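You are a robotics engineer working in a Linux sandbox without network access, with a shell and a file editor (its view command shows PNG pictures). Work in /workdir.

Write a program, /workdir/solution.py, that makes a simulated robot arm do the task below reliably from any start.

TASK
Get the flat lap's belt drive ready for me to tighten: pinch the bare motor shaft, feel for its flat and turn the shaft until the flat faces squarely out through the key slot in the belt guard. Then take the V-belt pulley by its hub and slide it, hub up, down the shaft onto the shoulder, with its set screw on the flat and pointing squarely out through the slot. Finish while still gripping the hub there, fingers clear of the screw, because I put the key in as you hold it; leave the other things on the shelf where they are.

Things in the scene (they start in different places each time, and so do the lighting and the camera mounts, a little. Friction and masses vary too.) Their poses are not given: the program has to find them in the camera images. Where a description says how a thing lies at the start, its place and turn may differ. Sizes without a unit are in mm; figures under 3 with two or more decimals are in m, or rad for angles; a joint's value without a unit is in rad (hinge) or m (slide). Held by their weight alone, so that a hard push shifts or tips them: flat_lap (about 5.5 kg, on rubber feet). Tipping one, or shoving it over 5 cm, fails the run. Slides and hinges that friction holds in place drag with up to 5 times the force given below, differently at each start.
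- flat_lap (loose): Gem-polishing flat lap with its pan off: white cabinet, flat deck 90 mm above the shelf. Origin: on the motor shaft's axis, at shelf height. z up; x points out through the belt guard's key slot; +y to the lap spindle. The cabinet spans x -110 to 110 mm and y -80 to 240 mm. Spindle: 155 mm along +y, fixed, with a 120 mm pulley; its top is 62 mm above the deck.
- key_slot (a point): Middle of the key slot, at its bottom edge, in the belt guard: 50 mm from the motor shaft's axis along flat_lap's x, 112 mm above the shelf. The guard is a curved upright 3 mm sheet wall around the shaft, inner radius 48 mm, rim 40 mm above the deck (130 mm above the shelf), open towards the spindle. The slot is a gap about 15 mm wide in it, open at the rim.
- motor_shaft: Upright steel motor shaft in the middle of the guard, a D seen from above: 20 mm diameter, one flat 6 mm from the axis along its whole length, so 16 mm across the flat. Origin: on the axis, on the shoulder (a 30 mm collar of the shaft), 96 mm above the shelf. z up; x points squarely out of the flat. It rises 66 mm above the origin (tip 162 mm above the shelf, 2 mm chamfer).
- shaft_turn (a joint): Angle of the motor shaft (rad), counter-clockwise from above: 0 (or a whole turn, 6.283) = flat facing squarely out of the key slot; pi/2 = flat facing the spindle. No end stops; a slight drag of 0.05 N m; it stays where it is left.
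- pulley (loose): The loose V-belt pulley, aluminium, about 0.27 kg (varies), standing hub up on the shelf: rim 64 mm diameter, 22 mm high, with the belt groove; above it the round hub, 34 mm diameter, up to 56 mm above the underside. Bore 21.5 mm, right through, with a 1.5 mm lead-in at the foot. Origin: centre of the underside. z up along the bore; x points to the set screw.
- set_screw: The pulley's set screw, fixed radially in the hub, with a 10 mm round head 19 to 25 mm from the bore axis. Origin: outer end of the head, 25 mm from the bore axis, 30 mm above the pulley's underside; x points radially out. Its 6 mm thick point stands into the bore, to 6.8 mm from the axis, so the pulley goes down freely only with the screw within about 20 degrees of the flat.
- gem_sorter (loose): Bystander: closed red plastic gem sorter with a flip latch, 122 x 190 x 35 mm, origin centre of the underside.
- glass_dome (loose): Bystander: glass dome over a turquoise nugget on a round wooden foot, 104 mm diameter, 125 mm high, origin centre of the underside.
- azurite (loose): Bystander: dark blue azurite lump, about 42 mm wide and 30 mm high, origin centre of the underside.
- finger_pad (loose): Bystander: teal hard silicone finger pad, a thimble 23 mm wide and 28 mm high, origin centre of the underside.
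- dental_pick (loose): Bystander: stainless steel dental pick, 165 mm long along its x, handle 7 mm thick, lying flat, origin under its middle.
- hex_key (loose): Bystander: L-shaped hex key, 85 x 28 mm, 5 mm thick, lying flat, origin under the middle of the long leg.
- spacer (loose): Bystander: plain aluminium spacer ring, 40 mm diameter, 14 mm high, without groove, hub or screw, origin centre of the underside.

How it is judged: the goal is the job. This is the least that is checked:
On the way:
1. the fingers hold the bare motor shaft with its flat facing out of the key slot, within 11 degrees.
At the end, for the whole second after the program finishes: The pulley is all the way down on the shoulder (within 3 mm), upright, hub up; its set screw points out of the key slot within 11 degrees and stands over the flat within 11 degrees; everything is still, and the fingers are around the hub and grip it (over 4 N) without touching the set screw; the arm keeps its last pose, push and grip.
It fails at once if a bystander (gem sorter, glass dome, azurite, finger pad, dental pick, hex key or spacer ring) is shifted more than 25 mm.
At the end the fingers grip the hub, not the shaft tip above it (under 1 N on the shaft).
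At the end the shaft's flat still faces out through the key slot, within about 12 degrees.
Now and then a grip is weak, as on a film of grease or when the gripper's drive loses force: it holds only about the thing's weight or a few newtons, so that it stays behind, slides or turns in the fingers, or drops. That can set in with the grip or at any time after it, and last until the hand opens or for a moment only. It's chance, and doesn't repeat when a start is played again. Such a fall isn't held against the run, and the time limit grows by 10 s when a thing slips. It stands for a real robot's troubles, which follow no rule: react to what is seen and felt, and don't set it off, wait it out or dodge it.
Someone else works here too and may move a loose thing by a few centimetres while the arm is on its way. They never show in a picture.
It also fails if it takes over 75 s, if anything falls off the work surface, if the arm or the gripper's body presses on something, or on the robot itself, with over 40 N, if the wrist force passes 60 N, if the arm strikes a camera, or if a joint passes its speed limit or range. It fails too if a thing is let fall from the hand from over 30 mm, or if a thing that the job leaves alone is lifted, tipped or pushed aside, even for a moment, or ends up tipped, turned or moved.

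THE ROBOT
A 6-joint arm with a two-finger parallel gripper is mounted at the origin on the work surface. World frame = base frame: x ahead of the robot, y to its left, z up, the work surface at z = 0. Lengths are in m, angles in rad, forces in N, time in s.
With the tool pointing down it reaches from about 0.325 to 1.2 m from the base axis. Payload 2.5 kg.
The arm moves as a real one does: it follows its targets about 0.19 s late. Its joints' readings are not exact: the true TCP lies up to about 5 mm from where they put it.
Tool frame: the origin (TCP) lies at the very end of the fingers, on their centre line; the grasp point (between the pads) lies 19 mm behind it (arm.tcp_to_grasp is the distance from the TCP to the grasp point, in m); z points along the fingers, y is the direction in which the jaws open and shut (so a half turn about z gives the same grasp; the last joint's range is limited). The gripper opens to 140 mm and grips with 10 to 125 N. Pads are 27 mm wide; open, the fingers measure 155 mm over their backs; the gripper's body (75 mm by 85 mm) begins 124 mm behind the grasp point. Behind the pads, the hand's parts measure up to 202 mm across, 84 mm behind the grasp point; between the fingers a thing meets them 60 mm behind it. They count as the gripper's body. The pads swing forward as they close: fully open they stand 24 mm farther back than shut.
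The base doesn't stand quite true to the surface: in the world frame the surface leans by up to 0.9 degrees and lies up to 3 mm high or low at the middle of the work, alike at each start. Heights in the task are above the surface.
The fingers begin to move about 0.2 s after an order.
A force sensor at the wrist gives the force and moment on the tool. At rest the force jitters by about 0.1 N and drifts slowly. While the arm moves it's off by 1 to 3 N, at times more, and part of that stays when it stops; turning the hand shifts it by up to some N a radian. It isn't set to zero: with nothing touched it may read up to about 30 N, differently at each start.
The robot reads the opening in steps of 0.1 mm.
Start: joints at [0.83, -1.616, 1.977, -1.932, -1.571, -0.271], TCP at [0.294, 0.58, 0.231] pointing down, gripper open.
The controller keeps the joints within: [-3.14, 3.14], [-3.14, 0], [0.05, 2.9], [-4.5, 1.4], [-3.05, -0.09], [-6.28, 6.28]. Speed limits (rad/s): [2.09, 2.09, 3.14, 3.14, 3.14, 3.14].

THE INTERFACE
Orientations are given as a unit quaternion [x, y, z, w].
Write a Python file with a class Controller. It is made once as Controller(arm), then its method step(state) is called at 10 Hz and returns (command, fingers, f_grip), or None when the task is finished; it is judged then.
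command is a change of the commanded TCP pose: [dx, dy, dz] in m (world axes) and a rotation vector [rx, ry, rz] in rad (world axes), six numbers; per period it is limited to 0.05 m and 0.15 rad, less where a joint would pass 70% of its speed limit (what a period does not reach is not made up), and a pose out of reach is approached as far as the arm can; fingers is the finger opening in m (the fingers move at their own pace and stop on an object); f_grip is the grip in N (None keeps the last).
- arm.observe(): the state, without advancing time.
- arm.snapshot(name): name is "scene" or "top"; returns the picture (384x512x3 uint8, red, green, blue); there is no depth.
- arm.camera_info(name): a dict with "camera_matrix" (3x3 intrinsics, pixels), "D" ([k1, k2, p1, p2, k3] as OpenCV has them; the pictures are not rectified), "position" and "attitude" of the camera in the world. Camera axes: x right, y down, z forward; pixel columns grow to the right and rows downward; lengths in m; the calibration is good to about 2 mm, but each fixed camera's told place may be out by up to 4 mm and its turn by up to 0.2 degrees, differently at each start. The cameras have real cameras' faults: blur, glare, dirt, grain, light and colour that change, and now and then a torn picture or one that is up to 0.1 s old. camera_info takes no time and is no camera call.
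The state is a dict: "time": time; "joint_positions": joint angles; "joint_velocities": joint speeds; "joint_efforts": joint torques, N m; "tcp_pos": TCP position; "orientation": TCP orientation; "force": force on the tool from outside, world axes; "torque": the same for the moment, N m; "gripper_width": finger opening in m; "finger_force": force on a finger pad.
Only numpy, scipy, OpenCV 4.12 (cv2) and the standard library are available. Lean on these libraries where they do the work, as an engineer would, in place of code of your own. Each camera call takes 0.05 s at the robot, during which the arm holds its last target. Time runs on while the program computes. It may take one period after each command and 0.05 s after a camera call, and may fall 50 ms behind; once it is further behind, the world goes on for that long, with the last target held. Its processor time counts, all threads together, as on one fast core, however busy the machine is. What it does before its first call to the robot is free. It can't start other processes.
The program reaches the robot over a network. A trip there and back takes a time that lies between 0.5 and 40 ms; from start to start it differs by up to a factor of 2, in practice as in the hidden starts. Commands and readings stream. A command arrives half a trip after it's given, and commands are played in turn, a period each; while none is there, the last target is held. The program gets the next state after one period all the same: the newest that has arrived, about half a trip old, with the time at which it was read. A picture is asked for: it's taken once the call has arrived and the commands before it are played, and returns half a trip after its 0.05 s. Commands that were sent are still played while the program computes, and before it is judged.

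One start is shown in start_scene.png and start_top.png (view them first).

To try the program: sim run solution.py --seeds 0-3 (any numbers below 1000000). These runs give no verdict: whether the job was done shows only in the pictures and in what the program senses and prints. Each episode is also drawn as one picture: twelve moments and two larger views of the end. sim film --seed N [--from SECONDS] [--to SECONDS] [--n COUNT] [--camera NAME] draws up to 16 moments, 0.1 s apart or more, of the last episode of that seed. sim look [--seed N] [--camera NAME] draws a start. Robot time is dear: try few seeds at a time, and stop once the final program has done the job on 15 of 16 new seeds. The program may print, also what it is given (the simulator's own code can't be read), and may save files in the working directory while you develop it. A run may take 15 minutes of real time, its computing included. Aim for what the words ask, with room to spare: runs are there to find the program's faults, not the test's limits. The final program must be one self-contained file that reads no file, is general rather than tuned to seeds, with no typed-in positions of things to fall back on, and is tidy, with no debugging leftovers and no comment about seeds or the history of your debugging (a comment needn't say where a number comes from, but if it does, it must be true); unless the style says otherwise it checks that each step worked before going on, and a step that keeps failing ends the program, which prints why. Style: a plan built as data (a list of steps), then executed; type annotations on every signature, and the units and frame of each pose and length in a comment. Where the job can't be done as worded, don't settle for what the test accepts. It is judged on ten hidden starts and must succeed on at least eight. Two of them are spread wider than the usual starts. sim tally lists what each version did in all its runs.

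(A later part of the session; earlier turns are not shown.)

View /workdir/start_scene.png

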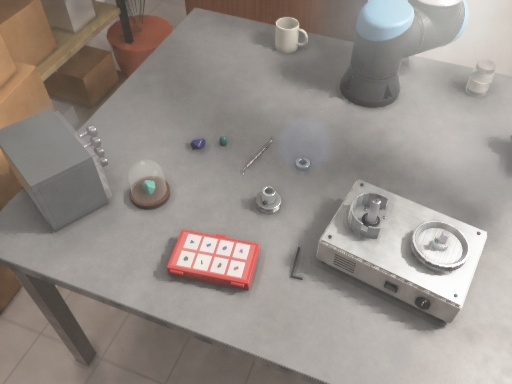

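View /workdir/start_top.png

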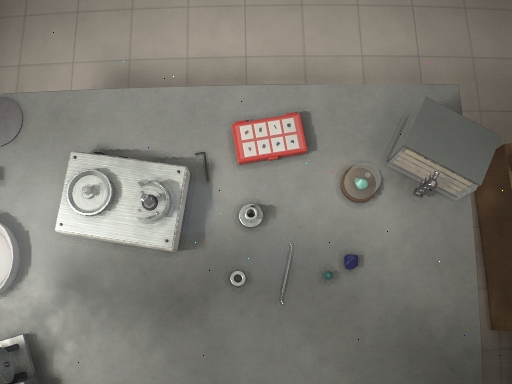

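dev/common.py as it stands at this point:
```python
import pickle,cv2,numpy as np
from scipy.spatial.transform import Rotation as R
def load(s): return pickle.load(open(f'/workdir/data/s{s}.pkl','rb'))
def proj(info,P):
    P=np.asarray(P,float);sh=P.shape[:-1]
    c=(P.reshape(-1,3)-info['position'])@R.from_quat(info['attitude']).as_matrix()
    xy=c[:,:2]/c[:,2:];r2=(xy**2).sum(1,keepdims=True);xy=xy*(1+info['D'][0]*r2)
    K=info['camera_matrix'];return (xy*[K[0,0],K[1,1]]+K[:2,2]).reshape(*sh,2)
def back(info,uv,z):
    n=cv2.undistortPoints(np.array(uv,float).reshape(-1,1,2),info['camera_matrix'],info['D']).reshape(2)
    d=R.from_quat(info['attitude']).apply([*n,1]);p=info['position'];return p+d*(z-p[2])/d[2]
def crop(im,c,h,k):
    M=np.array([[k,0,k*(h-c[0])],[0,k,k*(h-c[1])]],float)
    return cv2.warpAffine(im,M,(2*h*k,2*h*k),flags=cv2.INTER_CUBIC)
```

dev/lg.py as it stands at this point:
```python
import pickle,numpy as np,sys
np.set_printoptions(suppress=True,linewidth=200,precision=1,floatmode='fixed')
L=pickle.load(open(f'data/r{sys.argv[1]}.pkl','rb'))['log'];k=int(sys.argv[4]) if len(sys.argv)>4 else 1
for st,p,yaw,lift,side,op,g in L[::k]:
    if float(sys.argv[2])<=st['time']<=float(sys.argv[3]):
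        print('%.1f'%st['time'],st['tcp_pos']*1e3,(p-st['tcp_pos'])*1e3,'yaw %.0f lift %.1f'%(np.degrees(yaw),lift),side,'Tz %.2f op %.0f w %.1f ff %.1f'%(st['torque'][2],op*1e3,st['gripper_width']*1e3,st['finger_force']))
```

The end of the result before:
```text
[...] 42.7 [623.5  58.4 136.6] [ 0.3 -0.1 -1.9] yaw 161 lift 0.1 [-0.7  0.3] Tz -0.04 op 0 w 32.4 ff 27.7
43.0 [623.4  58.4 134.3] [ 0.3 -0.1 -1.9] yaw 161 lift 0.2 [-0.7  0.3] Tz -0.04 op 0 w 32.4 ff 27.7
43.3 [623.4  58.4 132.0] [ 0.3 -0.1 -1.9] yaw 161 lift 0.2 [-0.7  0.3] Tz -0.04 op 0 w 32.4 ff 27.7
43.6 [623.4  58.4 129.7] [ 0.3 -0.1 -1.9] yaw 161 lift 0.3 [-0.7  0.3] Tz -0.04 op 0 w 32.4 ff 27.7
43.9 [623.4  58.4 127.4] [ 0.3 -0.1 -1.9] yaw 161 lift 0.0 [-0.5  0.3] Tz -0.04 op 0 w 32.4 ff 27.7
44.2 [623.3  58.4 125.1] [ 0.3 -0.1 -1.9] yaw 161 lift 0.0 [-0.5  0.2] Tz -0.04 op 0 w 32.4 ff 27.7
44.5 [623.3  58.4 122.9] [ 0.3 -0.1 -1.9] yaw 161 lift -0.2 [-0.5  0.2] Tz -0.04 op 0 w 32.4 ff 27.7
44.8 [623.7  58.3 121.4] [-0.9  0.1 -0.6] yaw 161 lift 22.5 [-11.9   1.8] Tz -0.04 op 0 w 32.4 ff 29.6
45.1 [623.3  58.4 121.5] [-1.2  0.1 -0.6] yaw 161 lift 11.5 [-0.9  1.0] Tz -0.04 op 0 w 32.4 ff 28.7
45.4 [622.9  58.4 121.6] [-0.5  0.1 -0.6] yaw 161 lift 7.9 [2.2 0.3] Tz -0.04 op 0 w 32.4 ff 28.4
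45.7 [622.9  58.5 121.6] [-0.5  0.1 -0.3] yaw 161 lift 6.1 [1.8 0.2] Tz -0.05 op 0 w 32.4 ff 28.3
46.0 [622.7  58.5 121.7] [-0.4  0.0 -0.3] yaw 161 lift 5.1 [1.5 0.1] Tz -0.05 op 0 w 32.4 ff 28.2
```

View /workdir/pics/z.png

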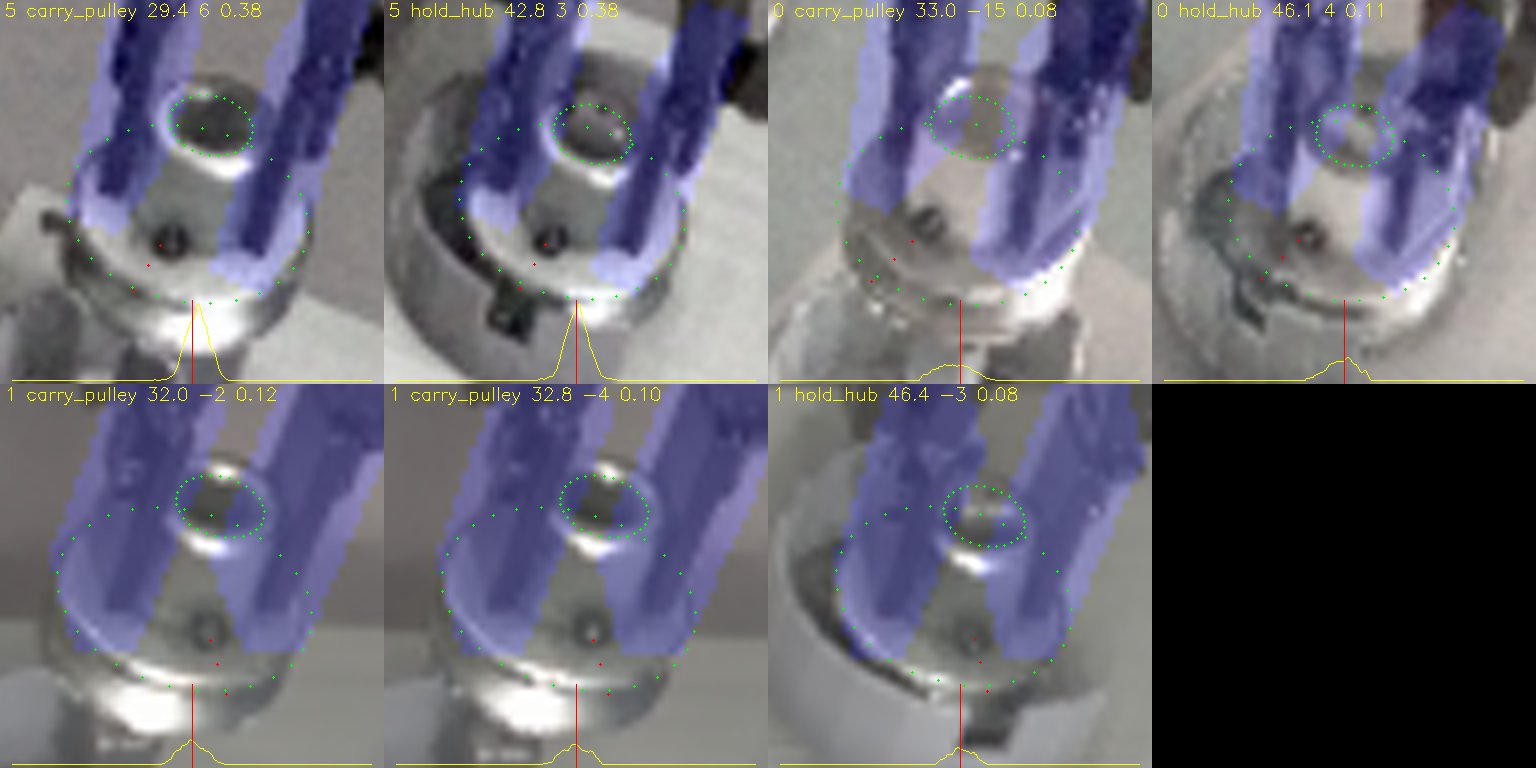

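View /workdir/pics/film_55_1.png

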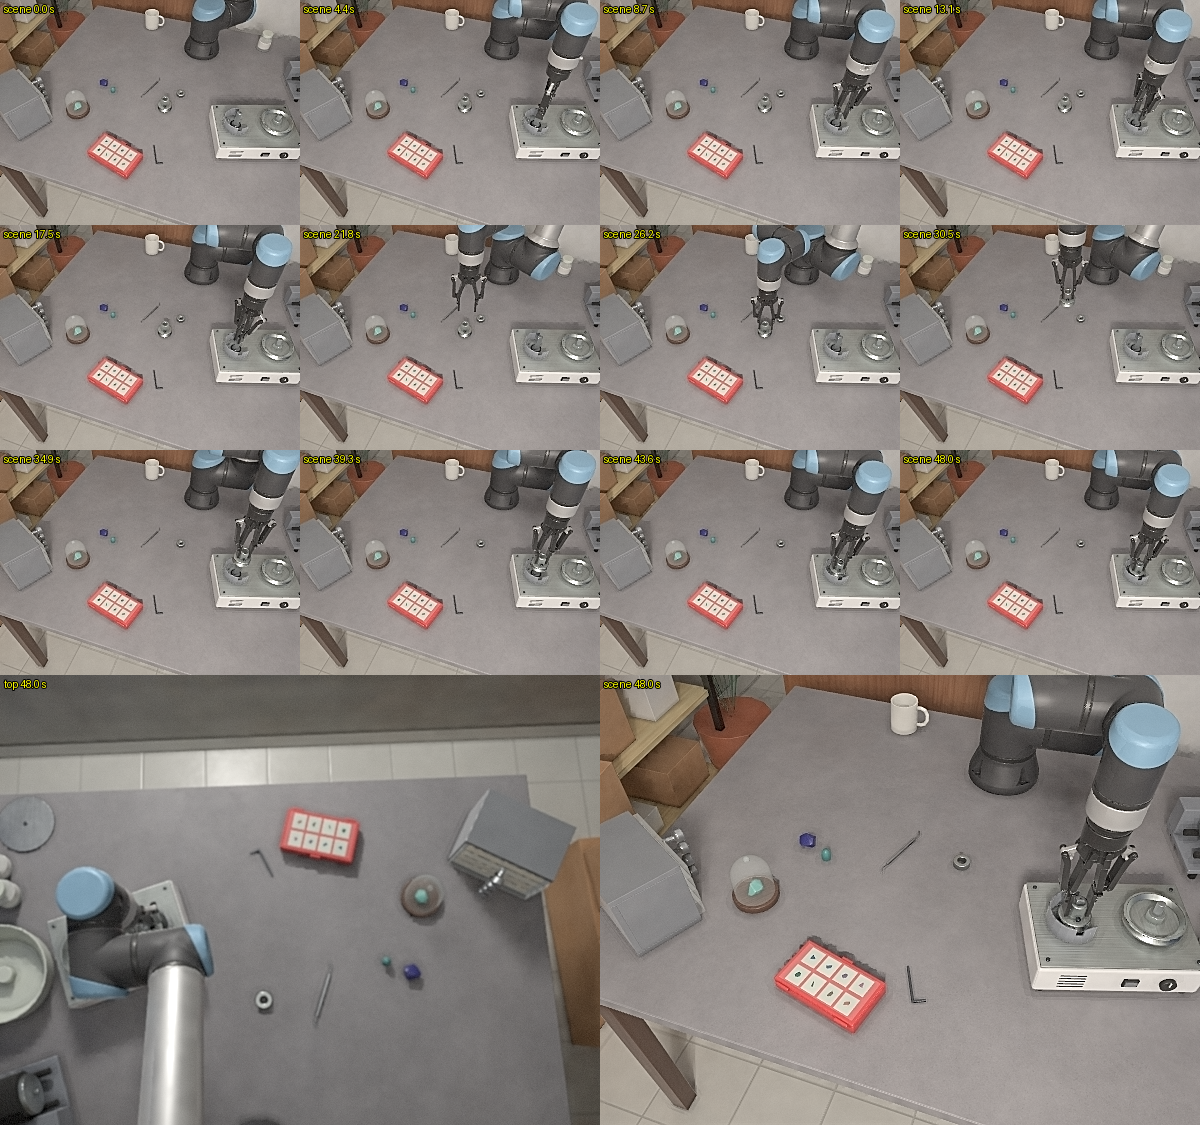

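```bash
cd /workdir; cat > dev/dr.py <<'E'
from common import *
import sys
for s in sys.argv[1:]:
    L=pickle.load(open(f'data/r{s}.pkl','rb'));V=[v for v in L['views'] if v['name']=='scene']
    g=lambda v:np.mean(v['frames'],0).mean(2).astype(np.float32)
    for v in V[1:]:
        print(s,round(v['st']['time'],1),[np.round(cv2.phaseCorrelate(g(V[0])[a:b,c:d].copy(),g(v)[a:b,c:d].copy(),cv2.createHanningWindow((d-c,b-a),cv2.CV_32F))[0],2) for a,b,c,d in((90,240,0,130),(210,320,150,270))],(v['info']['position']-V[0]['info']['position']))
E
python3 dev/dr.py 5 0 1;python3 dev/lg.py 1 5.5 19.5
```

```text
5 2.7 [array([0.52, 0.02]), array([-0.01, -0.04])] [0. 0. 0.]
5 17.3 [array([0.5, 0. ]), array([0., 0.])] [0. 0. 0.]
5 19.1 [array([ 0.48, -0.07]), array([ 0.01, -0.07])] [0. 0. 0.]
5 29.4 [array([ 0.48, -0.02]), array([-0.  , -0.06])] [0. 0. 0.]
5 42.8 [array([ 0.48, -0.05]), array([-0.04,  0.02])] [0. 0. 0.]
0 2.9 [array([ 0.42, -0.14]), array([ 0.06, -0.03])] [0. 0. 0.]
0 21.1 [array([0.5, 0. ]), array([0., 0.])] [0. 0. 0.]
0 22.6 [array([0.52, 0.07]), array([0.  , 0.01])] [0. 0. 0.]
0 33.0 [array([ 0.59, -0.1 ]), array([ 0.06, -0.07])] [0. 0. 0.]
0 46.1 [array([0.47, 0.09]), array([ 0.05, -0.03])] [0. 0. 0.]
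1 2.4 [array([0.48, 0.01]), array([-0.02, -0.01])] [0. 0. 0.]
1 19.5 [array([0.5, 0. ]), array([0., 0.])] [0. 0. 0.]
1 21.6 [array([ 0.52, -0.02]), array([-0.01, -0.01])] [0. 0. 0.]
1 32.0 [array([ 0.51, -0.  ]), array([-0.01,  0.  ])] [0. 0. 0.]
1 32.8 [array([ 0.5, -0. ]), array([-0.01,  0.01])] [0. 0. 0.]
1 46.4 [array([ 0.49, -0.  ]), array([-0.02, -0.01])] [0. 0. 0.]
5.5 [548.3 240.6 135.4] [ 0.0  0.0 -0.4] yaw 78 lift 0.4 [-0.0 -0.0] Tz -0.07 op 44 w 54.9 ff 0.0
5.6 [548.3 240.6 135.1] [ 0.0  0.0 -0.1] yaw 78 lift 0.5 [-0.0  0.0] Tz -0.07 op 44 w 54.9 ff 0.0
5.7 [548.3 240.6 135.0] [ 0.0  0.0 -0.0] yaw 78 lift 0.0 [-0.0  0.0] Tz -0.07 op 0 w 54.9 ff 0.0
5.8 [548.3 240.6 135.0] [ 0.0  0.0 -0.0] yaw 78 lift 0.1 [-0.0 -0.0] Tz -0.08 op 0 w 44.1 ff 0.0
5.9 [548.3 240.6 135.0] [ 0.0  0.0 -0.0] yaw 78 lift 0.0 [ 0.0 -0.0] Tz -0.06 op 0 w 44.0 ff 0.0
6.0 [548.6 240.6 135.2] [-0.3  0.1 -0.2] yaw 78 lift -5.7 [18.5 -4.4] Tz 0.05 op 0 w 25.2 ff 9.6
6.1 [549.0 240.3 135.3] [-0.7  0.3 -0.3] yaw 78 lift 4.0 [ 2.6 -4.2] Tz -0.15 op 0 w 17.3 ff 12.9
6.2 [549.0 240.3 135.4] [ 0.3  0.1 -0.4] yaw 78 lift 1.0 [ 4.0 -4.3] Tz -0.16 op 0 w 17.3 ff 12.8
6.3 [549.0 240.3 135.4] [ 0.3  0.1 -0.4] yaw 78 lift 1.2 [ 3.7 -4.2] Tz -0.15 op 0 w 17.3 ff 12.8
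6.4 [549.1 240.3 135.4] [ 0.0  0.2 -0.4] yaw 78 lift 4.8 [-0.6 -3.8] Tz -0.17 op 0 w 17.3 ff 12.8
6.5 [549.3 240.2 135.3] [-0.1  0.2 -0.3] yaw 78 lift 7.3 [-3.7 -3.7] Tz -0.22 op 44 w 17.3 ff 12.8
6.6 [549.3 240.2 135.3] [-0.1  0.2 -0.3] yaw 78 lift 7.8 [-4.5 -3.7] Tz -0.22 op 44 w 17.3 ff 12.8
6.7 [549.3 240.2 135.3] [-0.1  0.2 -0.3] yaw 78 lift 8.0 [-4.7 -3.7] Tz -0.23 op 44 w 17.3 ff 12.8
6.8 [549.2 240.4 135.1] [-0.0  0.0 -0.1] yaw 77 lift -0.4 [-0.0 -0.0] Tz -0.08 op 44 w 37.6 ff 0.0
6.9 [549.2 240.4 135.0] [-0.0  0.0 -0.0] yaw 73 lift -0.2 [-0.0 -0.0] Tz -0.07 op 44 w 44.0 ff 0.0
7.0 [549.2 240.4 135.0] [-0.0 -0.0 -0.0] yaw 67 lift -0.0 [ 0.0 -0.0] Tz -0.08 op 44 w 44.0 ff 0.0
7.1 [549.2 240.4 135.0] [ 0.0 -0.0 -0.0] yaw 59 lift 0.1 [-0.0 -0.0] Tz -0.07 op 44 w 44.0 ff 0.0
7.2 [549.2 240.4 135.0] [0.0 0.0 0.0] yaw 52 lift -0.7 [-0.0 -0.0] Tz -0.09 op 44 w 44.0 ff 0.0
7.3 [549.2 240.4 135.0] [-0.0 -0.0 -0.0] yaw 44 lift 0.1 [-0.0  0.0] Tz -0.07 op 44 w 44.0 ff 0.0
7.4 [549.2 240.4 135.0] [-0.0 -0.0 -0.0] yaw 37 lift 0.1 [-0.1 -0.0] Tz -0.09 op 44 w 44.0 ff 0.0
7.5 [549.2 240.4 135.0] [-0.0 -0.0 -0.0] yaw 29 lift 0.5 [-0.1  0.0] Tz -0.11 op 44 w 44.0 ff 0.0
7.6 [549.2 240.4 135.0] [ 0.0 -0.0 -0.0] yaw 23 lift -1.0 [-0.1 -0.0] Tz -0.11 op 44 w 44.0 ff 0.0
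7.7 [549.2 240.4 135.0] [ 0.0 -0.0 -0.0] yaw 19 lift 0.0 [-0.1  0.0] Tz -0.11 op 44 w 44.0 ff 0.0
7.8 [549.2 240.4 135.0] [-0.0  0.0 -0.0] yaw 18 lift 0.7 [-0.1  0.1] Tz -0.12 op 44 w 44.0 ff 0.0
7.9 [549.2 240.4 135.0] [-0.0  0.0  0.0] yaw 18 lift 0.2 [-0.1  0.1] Tz -0.13 op 44 w 44.0 ff 0.0
8.0 [549.2 240.4 135.0] [-0.0 -0.0 -0.0] yaw 18 lift 0.3 [-0.1  0.1] Tz -0.13 op 44 w 44.0 ff 0.0
8.1 [549.2 240.4 135.0] [-0.0  0.0 -0.0] yaw 18 lift 0.1 [-0.1  0.1] Tz -0.13 op 44 w 44.0 ff 0.0
8.2 [549.2 240.4 135.0] [0.0 0.0 0.0] yaw 18 lift -0.2 [-0.1  0.1] Tz -0.12 op 44 w 44.0 ff 0.0
8.3 [549.2 240.4 135.0] [ 0.0 -0.0 -0.0] yaw 18 lift 0.2 [-0.1  0.1] Tz -0.13 op 44 w 44.0 ff 0.0
8.4 [549.2 240.4 135.0] [ 0.0 -0.0 -0.0] yaw 18 lift 0.0 [-0.0  0.0] Tz -0.13 op 0 w 44.0 ff 0.0
8.5 [549.2 240.4 135.0] [-0.0  0.0  0.0] yaw 18 lift 0.1 [0.0 0.0] Tz -0.12 op 0 w 44.0 ff 0.0
8.6 [549.2 240.4 135.0] [0.0 0.0 0.0] yaw 18 lift 0.1 [-0.0  0.0] Tz -0.13 op 0 w 44.0 ff 0.0
8.7 [549.4 240.1 135.1] [-0.2  0.4 -0.1] yaw 18 lift 3.8 [  2.1 -19.2] Tz -0.10 op 0 w 26.2 ff 9.3
8.8 [549.7 239.1 135.3] [-0.6  1.3 -0.3] yaw 18 lift 1.9 [  3.1 -19.1] Tz -0.06 op 0 w 24.2 ff 9.7
8.9 [549.8 239.0 135.3] [ 0.9 -3.0 -0.3] yaw 18 lift 1.9 [  3.1 -19.1] Tz -0.06 op 0 w 23.9 ff 9.7
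9.0 [549.8 238.9 135.3] [ 0.8 -2.9 -0.3] yaw 18 lift 2.0 [  3.0 -18.9] Tz -0.07 op 0 w 23.8 ff 9.6
9.1 [550.4 237.3 135.3] [ 0.3 -1.3 -0.3] yaw 18 lift 4.2 [  2.0 -19.5] Tz -0.09 op 0 w 20.3 ff 9.6
9.2 [550.7 236.1 135.3] [ 0.0 -0.5 -0.3] yaw 18 lift 5.7 [-1.1 -9.0] Tz -0.12 op 0 w 18.8 ff 9.6
9.3 [550.8 235.9 135.3] [-0.1 -0.2 -0.3] yaw 18 lift 5.7 [-2.2 -4.7] Tz -0.13 op 0 w 18.8 ff 9.6
9.4 [550.8 235.8 135.3] [-0.1 -0.1 -0.3] yaw 18 lift 6.0 [-2.9 -1.9] Tz -0.13 op 0 w 18.8 ff 9.6
9.5 [550.8 235.8 135.3] [-0.1 -0.0 -0.3] yaw 18 lift 6.1 [-3.2 -0.7] Tz -0.15 op 34 w 18.8 ff 9.6
9.6 [550.9 235.7 135.3] [-0.1 -0.0 -0.3] yaw 18 lift 6.1 [-3.2 -0.5] Tz -0.15 op 34 w 18.8 ff 9.6
9.7 [550.9 235.7 135.3] [-0.1 -0.0 -0.3] yaw 18 lift 6.1 [-3.2 -0.5] Tz -0.14 op 34 w 18.8 ff 9.6
9.8 [550.8 235.7 135.1] [-0.0 -0.0 -0.1] yaw 17 lift 0.1 [0.0 0.0] Tz -0.13 op 34 w 33.6 ff 0.0
9.9 [550.7 235.7 135.0] [-0.0 -0.0 -0.0] yaw 13 lift -0.0 [-0.0  0.0] Tz -0.13 op 34 w 34.0 ff 0.0
10.0 [550.7 235.7 135.0] [ 0.0  0.0 -0.0] yaw 7 lift -0.2 [-0.0  0.0] Tz -0.12 op 34 w 34.0 ff 0.0
10.1 [550.7 235.7 135.0] [-0.0  0.0 -0.0] yaw -1 lift 0.3 [-0.0  0.0] Tz -0.12 op 34 w 34.0 ff 0.0
10.2 [550.7 235.7 135.0] [ 0.0 -0.0  0.0] yaw -8 lift 0.3 [-0.0  0.1] Tz -0.12 op 34 w 34.0 ff 0.0
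10.3 [550.7 235.7 135.0] [ 0.0  0.0 -0.0] yaw -16 lift -0.1 [-0.0  0.1] Tz -0.12 op 34 w 34.0 ff 0.0
10.4 [550.7 235.7 135.0] [-0.0  0.0  0.0] yaw -23 lift -0.4 [-0.0  0.1] Tz -0.13 op 34 w 34.0 ff 0.0
10.5 [550.7 235.7 135.0] [-0.0 -0.0 -0.0] yaw -31 lift -0.6 [-0.0  0.1] Tz -0.12 op 34 w 34.0 ff 0.0
10.6 [550.7 235.7 135.0] [-0.0  0.0 -0.0] yaw -37 lift -0.9 [-0.0  0.1] Tz -0.13 op 34 w 34.0 ff 0.0
10.7 [550.7 235.7 135.0] [-0.0 -0.0 -0.0] yaw -41 lift 0.6 [-0.0  0.2] Tz -0.13 op 34 w 34.0 ff 0.0
10.8 [550.7 235.7 135.0] [-0.0  0.0 -0.0] yaw -42 lift -0.6 [-0.0  0.1] Tz -0.13 op 34 w 34.0 ff 0.0
10.9 [550.7 235.7 135.0] [ 0.0 -0.0  0.0] yaw -42 lift 0.0 [0.0 0.2] Tz -0.13 op 34 w 34.0 ff 0.0
11.0 [550.7 235.7 135.0] [ 0.0  0.0 -0.0] yaw -42 lift -0.4 [0.0 0.2] Tz -0.13 op 34 w 34.0 ff 0.0
11.1 [550.7 235.7 135.0] [ 0.0 -0.0  0.0] yaw -42 lift -0.3 [0.0 0.2] Tz -0.12 op 34 w 34.0 ff 0.0
11.2 [550.7 235.7 135.0] [-0.0  0.0  0.0] yaw -42 lift -0.1 [-0.0  0.2] Tz -0.13 op 34 w 34.0 ff 0.0
11.3 [550.7 235.7 135.0] [ 0.0 -0.0  0.0] yaw -42 lift -0.4 [0.0 0.2] Tz -0.13 op 34 w 34.0 ff 0.0
11.4 [550.7 235.7 135.0] [0.0 0.0 0.0] yaw -42 lift 0.0 [-0.0  0.0] Tz -0.12 op 0 w 34.0 ff 0.0
11.5 [550.7 235.7 135.0] [ 0.0 -0.0  0.0] yaw -42 lift 0.1 [0.0 0.0] Tz -0.12 op 0 w 34.0 ff 0.0
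11.6 [550.7 235.7 135.0] [0.0 0.0 0.0] yaw -42 lift 0.2 [0.0 0.0] Tz -0.12 op 0 w 34.0 ff 0.0
11.7 [550.4 235.2 135.0] [0.4 0.6 0.0] yaw -42 lift 15.4 [-14.5 -12.6] Tz -0.13 op 0 w 22.7 ff 9.4
11.8 [550.2 235.0 135.0] [0.5 0.8 0.0] yaw -42 lift 14.2 [-14.2 -12.5] Tz -0.11 op 0 w 22.2 ff 9.3
11.9 [550.2 235.0 135.0] [-1.5 -1.5  0.0] yaw -42 lift 14.3 [-14.2 -12.5] Tz -0.11 op 0 w 22.1 ff 9.3
12.0 [550.1 234.9 135.0] [-1.5 -1.5  0.0] yaw -42 lift 14.3 [-14.2 -12.3] Tz -0.11 op 0 w 22.0 ff 9.3
12.1 [549.4 234.1 135.0] [-0.8 -0.7 -0.0] yaw -42 lift 15.3 [-14.6 -12.3] Tz -0.12 op 0 w 19.7 ff 9.4
12.2 [548.9 233.6 135.1] [-0.3 -0.2 -0.1] yaw -42 lift 6.3 [-4.9 -3.6] Tz -0.14 op 0 w 19.4 ff 9.6
12.3 [548.8 233.5 135.2] [-0.1 -0.0 -0.2] yaw -42 lift 3.3 [-1.5 -0.6] Tz -0.15 op 0 w 19.3 ff 9.6
12.4 [548.8 233.5 135.2] [-0.1  0.0 -0.2] yaw -42 lift 2.7 [-0.8  0.1] Tz -0.16 op 34 w 19.3 ff 9.7
12.5 [548.8 233.5 135.2] [-0.1  0.0 -0.2] yaw -42 lift 2.9 [-1.0 -0.0] Tz -0.15 op 34 w 19.3 ff 9.7
12.6 [548.8 233.5 135.2] [-0.1 -0.0 -0.2] yaw -42 lift 3.2 [-1.2 -0.1] Tz -0.15 op 34 w 19.3 ff 9.7
12.7 [548.7 233.5 135.0] [-0.0  0.0 -0.0] yaw -43 lift 0.7 [ 0.0 -0.0] Tz -0.13 op 34 w 33.7 ff 0.0
12.8 [548.7 233.5 135.0] [-0.1  0.1 -0.0] yaw -47 lift 0.4 [0.0 0.0] Tz -0.12 op 34 w 34.0 ff 0.0
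12.9 [548.7 233.5 135.0] [-0.2  0.2 -0.0] yaw -54 lift 0.3 [0.0 0.0] Tz -0.12 op 34 w 34.0 ff 0.0
13.0 [548.6 233.5 135.0] [-0.3  0.3 -0.0] yaw -62 lift 1.0 [ 0.0 -0.0] Tz -0.12 op 34 w 34.0 ff 0.0
13.1 [548.6 233.6 135.0] [-0.4  0.3 -0.0] yaw -70 lift 0.7 [0.0 0.0] Tz -0.11 op 34 w 34.0 ff 0.0
13.2 [548.5 233.7 135.0] [-0.4  0.4  0.0] yaw -78 lift 1.5 [0.1 0.0] Tz -0.11 op 34 w 34.0 ff 0.0
13.3 [548.3 233.8 135.0] [-0.4  0.4  0.0] yaw -86 lift 0.1 [0.1 0.1] Tz -0.10 op 34 w 34.0 ff 0.0
13.4 [548.2 233.9 135.0] [-0.4  0.4  0.0] yaw -94 lift -0.2 [0.1 0.0] Tz -0.11 op 34 w 34.0 ff 0.0
13.5 [548.0 234.1 135.0] [-0.4  0.4  0.0] yaw -102 lift 0.5 [0.1 0.1] Tz -0.09 op 34 w 34.0 ff 0.0
13.6 [547.9 234.2 135.0] [-0.4  0.4 -0.0] yaw -110 lift 0.1 [0.1 0.1] Tz -0.09 op 34 w 34.0 ff 0.0
13.7 [547.7 234.3 135.0] [-0.4  0.4 -0.0] yaw -117 lift -0.3 [0.2 0.1] Tz -0.08 op 34 w 34.0 ff 0.0
13.8 [547.6 234.4 135.0] [-0.3  0.3 -0.0] yaw -121 lift -0.0 [0.2 0.1] Tz -0.07 op 34 w 34.0 ff 0.0
13.9 [547.4 234.6 135.0] [-0.2  0.2 -0.0] yaw -122 lift -0.0 [0.2 0.1] Tz -0.06 op 34 w 34.0 ff 0.0
14.0 [547.3 234.7 135.0] [-0.1  0.1 -0.0] yaw -122 lift 0.2 [0.2 0.1] Tz -0.06 op 34 w 34.0 ff 0.0
14.1 [547.3 234.7 135.0] [-0.0  0.0 -0.0] yaw -122 lift 0.5 [0.2 0.1] Tz -0.07 op 34 w 34.0 ff 0.0
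14.2 [547.2 234.7 135.0] [-0.0  0.0 -0.0] yaw -122 lift 0.6 [0.2 0.0] Tz -0.06 op 34 w 34.0 ff 0.0
14.3 [547.2 234.8 135.0] [-0.0  0.0  0.0] yaw -122 lift 0.3 [0.3 0.1] Tz -0.06 op 34 w 34.0 ff 0.0
14.4 [547.2 234.8 135.0] [-0.0  0.0 -0.0] yaw -122 lift 0.2 [0.2 0.1] Tz -0.05 op 34 w 34.0 ff 0.0
14.5 [547.2 234.8 135.0] [-0.0  0.0  0.0] yaw -122 lift 0.0 [-0.0  0.0] Tz -0.05 op 0 w 34.0 ff 0.0
14.6 [547.2 234.8 135.0] [-0.0  0.0 -0.0] yaw -122 lift 0.2 [-0.0  0.0] Tz -0.05 op 0 w 34.0 ff 0.0
14.7 [547.2 234.8 135.0] [ 0.0  0.0 -0.0] yaw -122 lift 0.0 [-0.0  0.0] Tz -0.06 op 0 w 34.0 ff 0.0
14.8 [547.6 234.5 135.2] [-0.4  0.2 -0.2] yaw -122 lift -7.6 [ 16.1 -11.4] Tz -0.05 op 0 w 16.0 ff 9.7
14.9 [548.0 234.3 135.3] [-0.7  0.5 -0.3] yaw -122 lift -4.3 [ 8.8 -5.7] Tz -0.09 op 0 w 15.3 ff 11.9
15.0 [548.0 234.3 135.3] [ 0.5 -0.3 -0.3] yaw -122 lift -4.3 [ 8.7 -5.6] Tz -0.09 op 0 w 15.3 ff 11.9
15.1 [548.0 234.2 135.3] [ 0.5 -0.3 -0.3] yaw -122 lift -4.0 [ 8.2 -5.3] Tz -0.10 op 0 w 15.3 ff 11.9
15.2 [548.2 234.1 135.2] [ 0.2 -0.1 -0.2] yaw -122 lift 0.8 [ 2.1 -3.2] Tz -0.13 op 0 w 15.3 ff 12.4
15.3 [548.4 234.0 135.2] [-0.0  0.0 -0.2] yaw -122 lift 4.4 [-2.2 -1.7] Tz -0.14 op 0 w 15.3 ff 12.8
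15.4 [548.4 234.0 135.2] [-0.1  0.1 -0.2] yaw -122 lift 5.4 [-3.4 -1.3] Tz -0.15 op 0 w 15.3 ff 12.9
15.5 [548.5 234.0 135.3] [-0.1  0.0 -0.3] yaw -122 lift 8.8 [-5.5 -1.4] Tz -0.18 op 0 w 13.9 ff 38.4
15.6 [548.5 234.0 135.3] [-0.2 -0.0 -0.3] yaw -123 lift 8.6 [-5.3 -1.5] Tz -0.19 op 0 w 13.9 ff 38.3
15.7 [548.4 234.0 135.3] [-0.4 -0.1 -0.3] yaw -126 lift 8.3 [-5.2 -1.5] Tz -0.17 op 0 w 13.9 ff 38.3
15.8 [548.4 234.0 135.3] [-0.6 -0.3 -0.3] yaw -131 lift 7.5 [-4.4 -1.2] Tz -0.06 op 0 w 13.9 ff 38.1
15.9 [548.4 234.0 135.3] [-0.7 -0.4 -0.3] yaw -137 lift 6.4 [-3.2 -0.8] Tz 0.10 op 0 w 13.9 ff 37.9
16.0 [548.3 233.9 135.3] [-0.8 -0.5 -0.3] yaw -144 lift 6.1 [-2.1 -0.3] Tz 0.12 op 0 w 13.9 ff 37.8
16.1 [548.1 233.7 135.4] [-0.9 -0.5 -0.4] yaw -150 lift 4.5 [-1.1  0.3] Tz 0.12 op 0 w 13.9 ff 37.7
16.2 [548.0 233.6 135.4] [-0.9 -0.4 -0.4] yaw -156 lift 4.0 [-0.3  0.8] Tz 0.12 op 0 w 13.9 ff 37.6
16.3 [547.8 233.5 135.4] [-0.9 -0.4 -0.4] yaw -162 lift 3.7 [0.3 1.2] Tz 0.12 op 0 w 13.9 ff 37.5
16.4 [547.6 233.4 135.4] [-1.0 -0.3 -0.4] yaw -168 lift 3.2 [0.6 1.4] Tz 0.13 op 0 w 13.9 ff 37.5
16.5 [547.4 233.4 135.4] [-1.0 -0.2 -0.4] yaw -175 lift 2.7 [0.8 1.6] Tz 0.14 op 0 w 13.9 ff 37.4
16.6 [547.2 233.3 135.4] [-1.0 -0.2 -0.4] yaw -181 lift 3.0 [1.0 1.7] Tz 0.13 op 0 w 13.9 ff 37.4
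16.7 [547.0 233.3 135.4] [-1.0 -0.1 -0.4] yaw -187 lift 3.1 [1.1 1.6] Tz 0.15 op 0 w 13.9 ff 37.4
16.8 [546.8 233.3 135.4] [-1.0 -0.0 -0.4] yaw -193 lift 3.1 [1.1 1.7] Tz 0.15 op 0 w 13.9 ff 37.3
16.9 [546.6 233.3 135.4] [-1.0  0.0 -0.4] yaw -199 lift 3.0 [1.1 1.9] Tz 0.15 op 0 w 13.9 ff 37.3
17.0 [546.5 233.4 135.4] [-0.9  0.1 -0.4] yaw -206 lift 3.6 [1.1 2.0] Tz 0.15 op 0 w 13.9 ff 37.3
17.1 [546.3 233.4 135.4] [-0.9  0.2 -0.4] yaw -212 lift 3.2 [1.2 1.9] Tz 0.14 op 0 w 13.9 ff 37.3
17.2 [546.1 233.5 135.4] [-0.9  0.3 -0.4] yaw -218 lift 2.3 [1.4 1.6] Tz 0.14 op 0 w 13.9 ff 37.3
17.3 [545.9 233.6 135.4] [-0.9  0.3 -0.4] yaw -224 lift 2.0 [1.5 1.3] Tz 0.14 op 0 w 13.9 ff 37.2
17.4 [545.8 233.7 135.4] [-0.8  0.4 -0.4] yaw -230 lift 2.6 [1.6 1.0] Tz 0.14 op 0 w 13.9 ff 37.2
17.5 [545.6 233.9 135.4] [-0.8  0.4 -0.4] yaw -236 lift 2.3 [1.7 0.7] Tz 0.14 op 0 w 13.9 ff 37.2
17.6 [545.5 234.0 135.4] [-0.7  0.5 -0.4] yaw -243 lift 3.1 [1.8 0.4] Tz 0.14 op 0 w 13.9 ff 37.2
17.7 [545.4 234.2 135.4] [-0.7  0.5 -0.4] yaw -248 lift 2.5 [1.8 0.1] Tz 0.14 op 0 w 13.9 ff 37.2
17.8 [545.3 234.3 135.4] [-0.6  0.4 -0.4] yaw -251 lift 3.1 [ 1.7 -0.2] Tz 0.13 op 0 w 13.9 ff 37.2
17.9 [545.2 234.5 135.4] [-0.5  0.3 -0.4] yaw -252 lift 2.9 [ 1.7 -0.4] Tz 0.11 op 0 w 13.9 ff 37.2
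18.0 [545.2 234.6 135.4] [-0.4  0.2 -0.4] yaw -252 lift 3.1 [ 1.5 -0.6] Tz 0.11 op 0 w 13.9 ff 37.3
18.1 [545.2 234.7 135.4] [-0.4  0.1 -0.4] yaw -252 lift 3.6 [ 1.3 -0.7] Tz 0.10 op 0 w 13.9 ff 37.3
18.2 [545.2 234.8 135.4] [-0.4  0.0 -0.4] yaw -252 lift 3.7 [ 1.2 -0.7] Tz 0.09 op 0 w 13.9 ff 37.3
18.3 [545.2 234.8 135.4] [-0.4  0.0 -0.4] yaw -252 lift 3.7 [ 1.2 -0.7] Tz 0.09 op 0 w 13.9 ff 37.3
18.4 [545.2 234.8 135.4] [-0.4  0.0 -0.4] yaw -252 lift 3.9 [ 1.2 -0.6] Tz 0.10 op 0 w 13.9 ff 37.3
18.5 [545.2 234.8 135.4] [-0.4  0.0 -0.4] yaw -252 lift 3.9 [ 1.2 -0.6] Tz 0.09 op 0 w 13.9 ff 37.3
18.6 [545.2 234.8 135.4] [-0.4  0.0 -0.4] yaw -252 lift 3.7 [ 1.2 -0.6] Tz 0.10 op 0 w 13.9 ff 37.3
18.7 [545.2 234.8 135.4] [-0.4  0.0 -0.4] yaw -252 lift 3.8 [ 1.2 -0.7] Tz 0.10 op 0 w 13.9 ff 37.3
18.8 [545.2 234.8 135.4] [-0.4  0.0 -0.4] yaw -252 lift 3.8 [ 1.2 -0.7] Tz 0.09 op 40 w 13.9 ff 37.3
18.9 [545.2 234.8 135.4] [-0.4  0.0 -0.4] yaw -252 lift 3.7 [ 1.2 -0.6] Tz 0.10 op 40 w 13.9 ff 37.3
19.0 [545.2 234.8 135.4] [-0.4  0.0 -0.4] yaw -252 lift 3.9 [ 1.2 -0.6] Tz 0.09 op 40 w 13.9 ff 37.3
19.1 [544.8 234.8 135.0] [-0.0  0.0 10.5] yaw -252 lift 0.1 [-0.1 -0.3] Tz -0.04 op 40 w 34.2 ff 0.0
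19.2 [544.7 234.8 135.2] [ 0.1  0.0 27.3] yaw -252 lift -0.6 [-0.0 -0.3] Tz -0.05 op 40 w 40.0 ff 0.0
19.3 [544.5 234.8 139.3] [ 0.3  0.0 40.2] yaw -252 lift -1.3 [-0.1 -0.3] Tz -0.05 op 40 w 40.0 ff 0.0
19.4 [544.6 234.8 149.8] [ 0.2  0.0 40.2] yaw -252 lift -0.7 [-0.1 -0.3] Tz -0.05 op 40 w 40.0 ff 0.0
```

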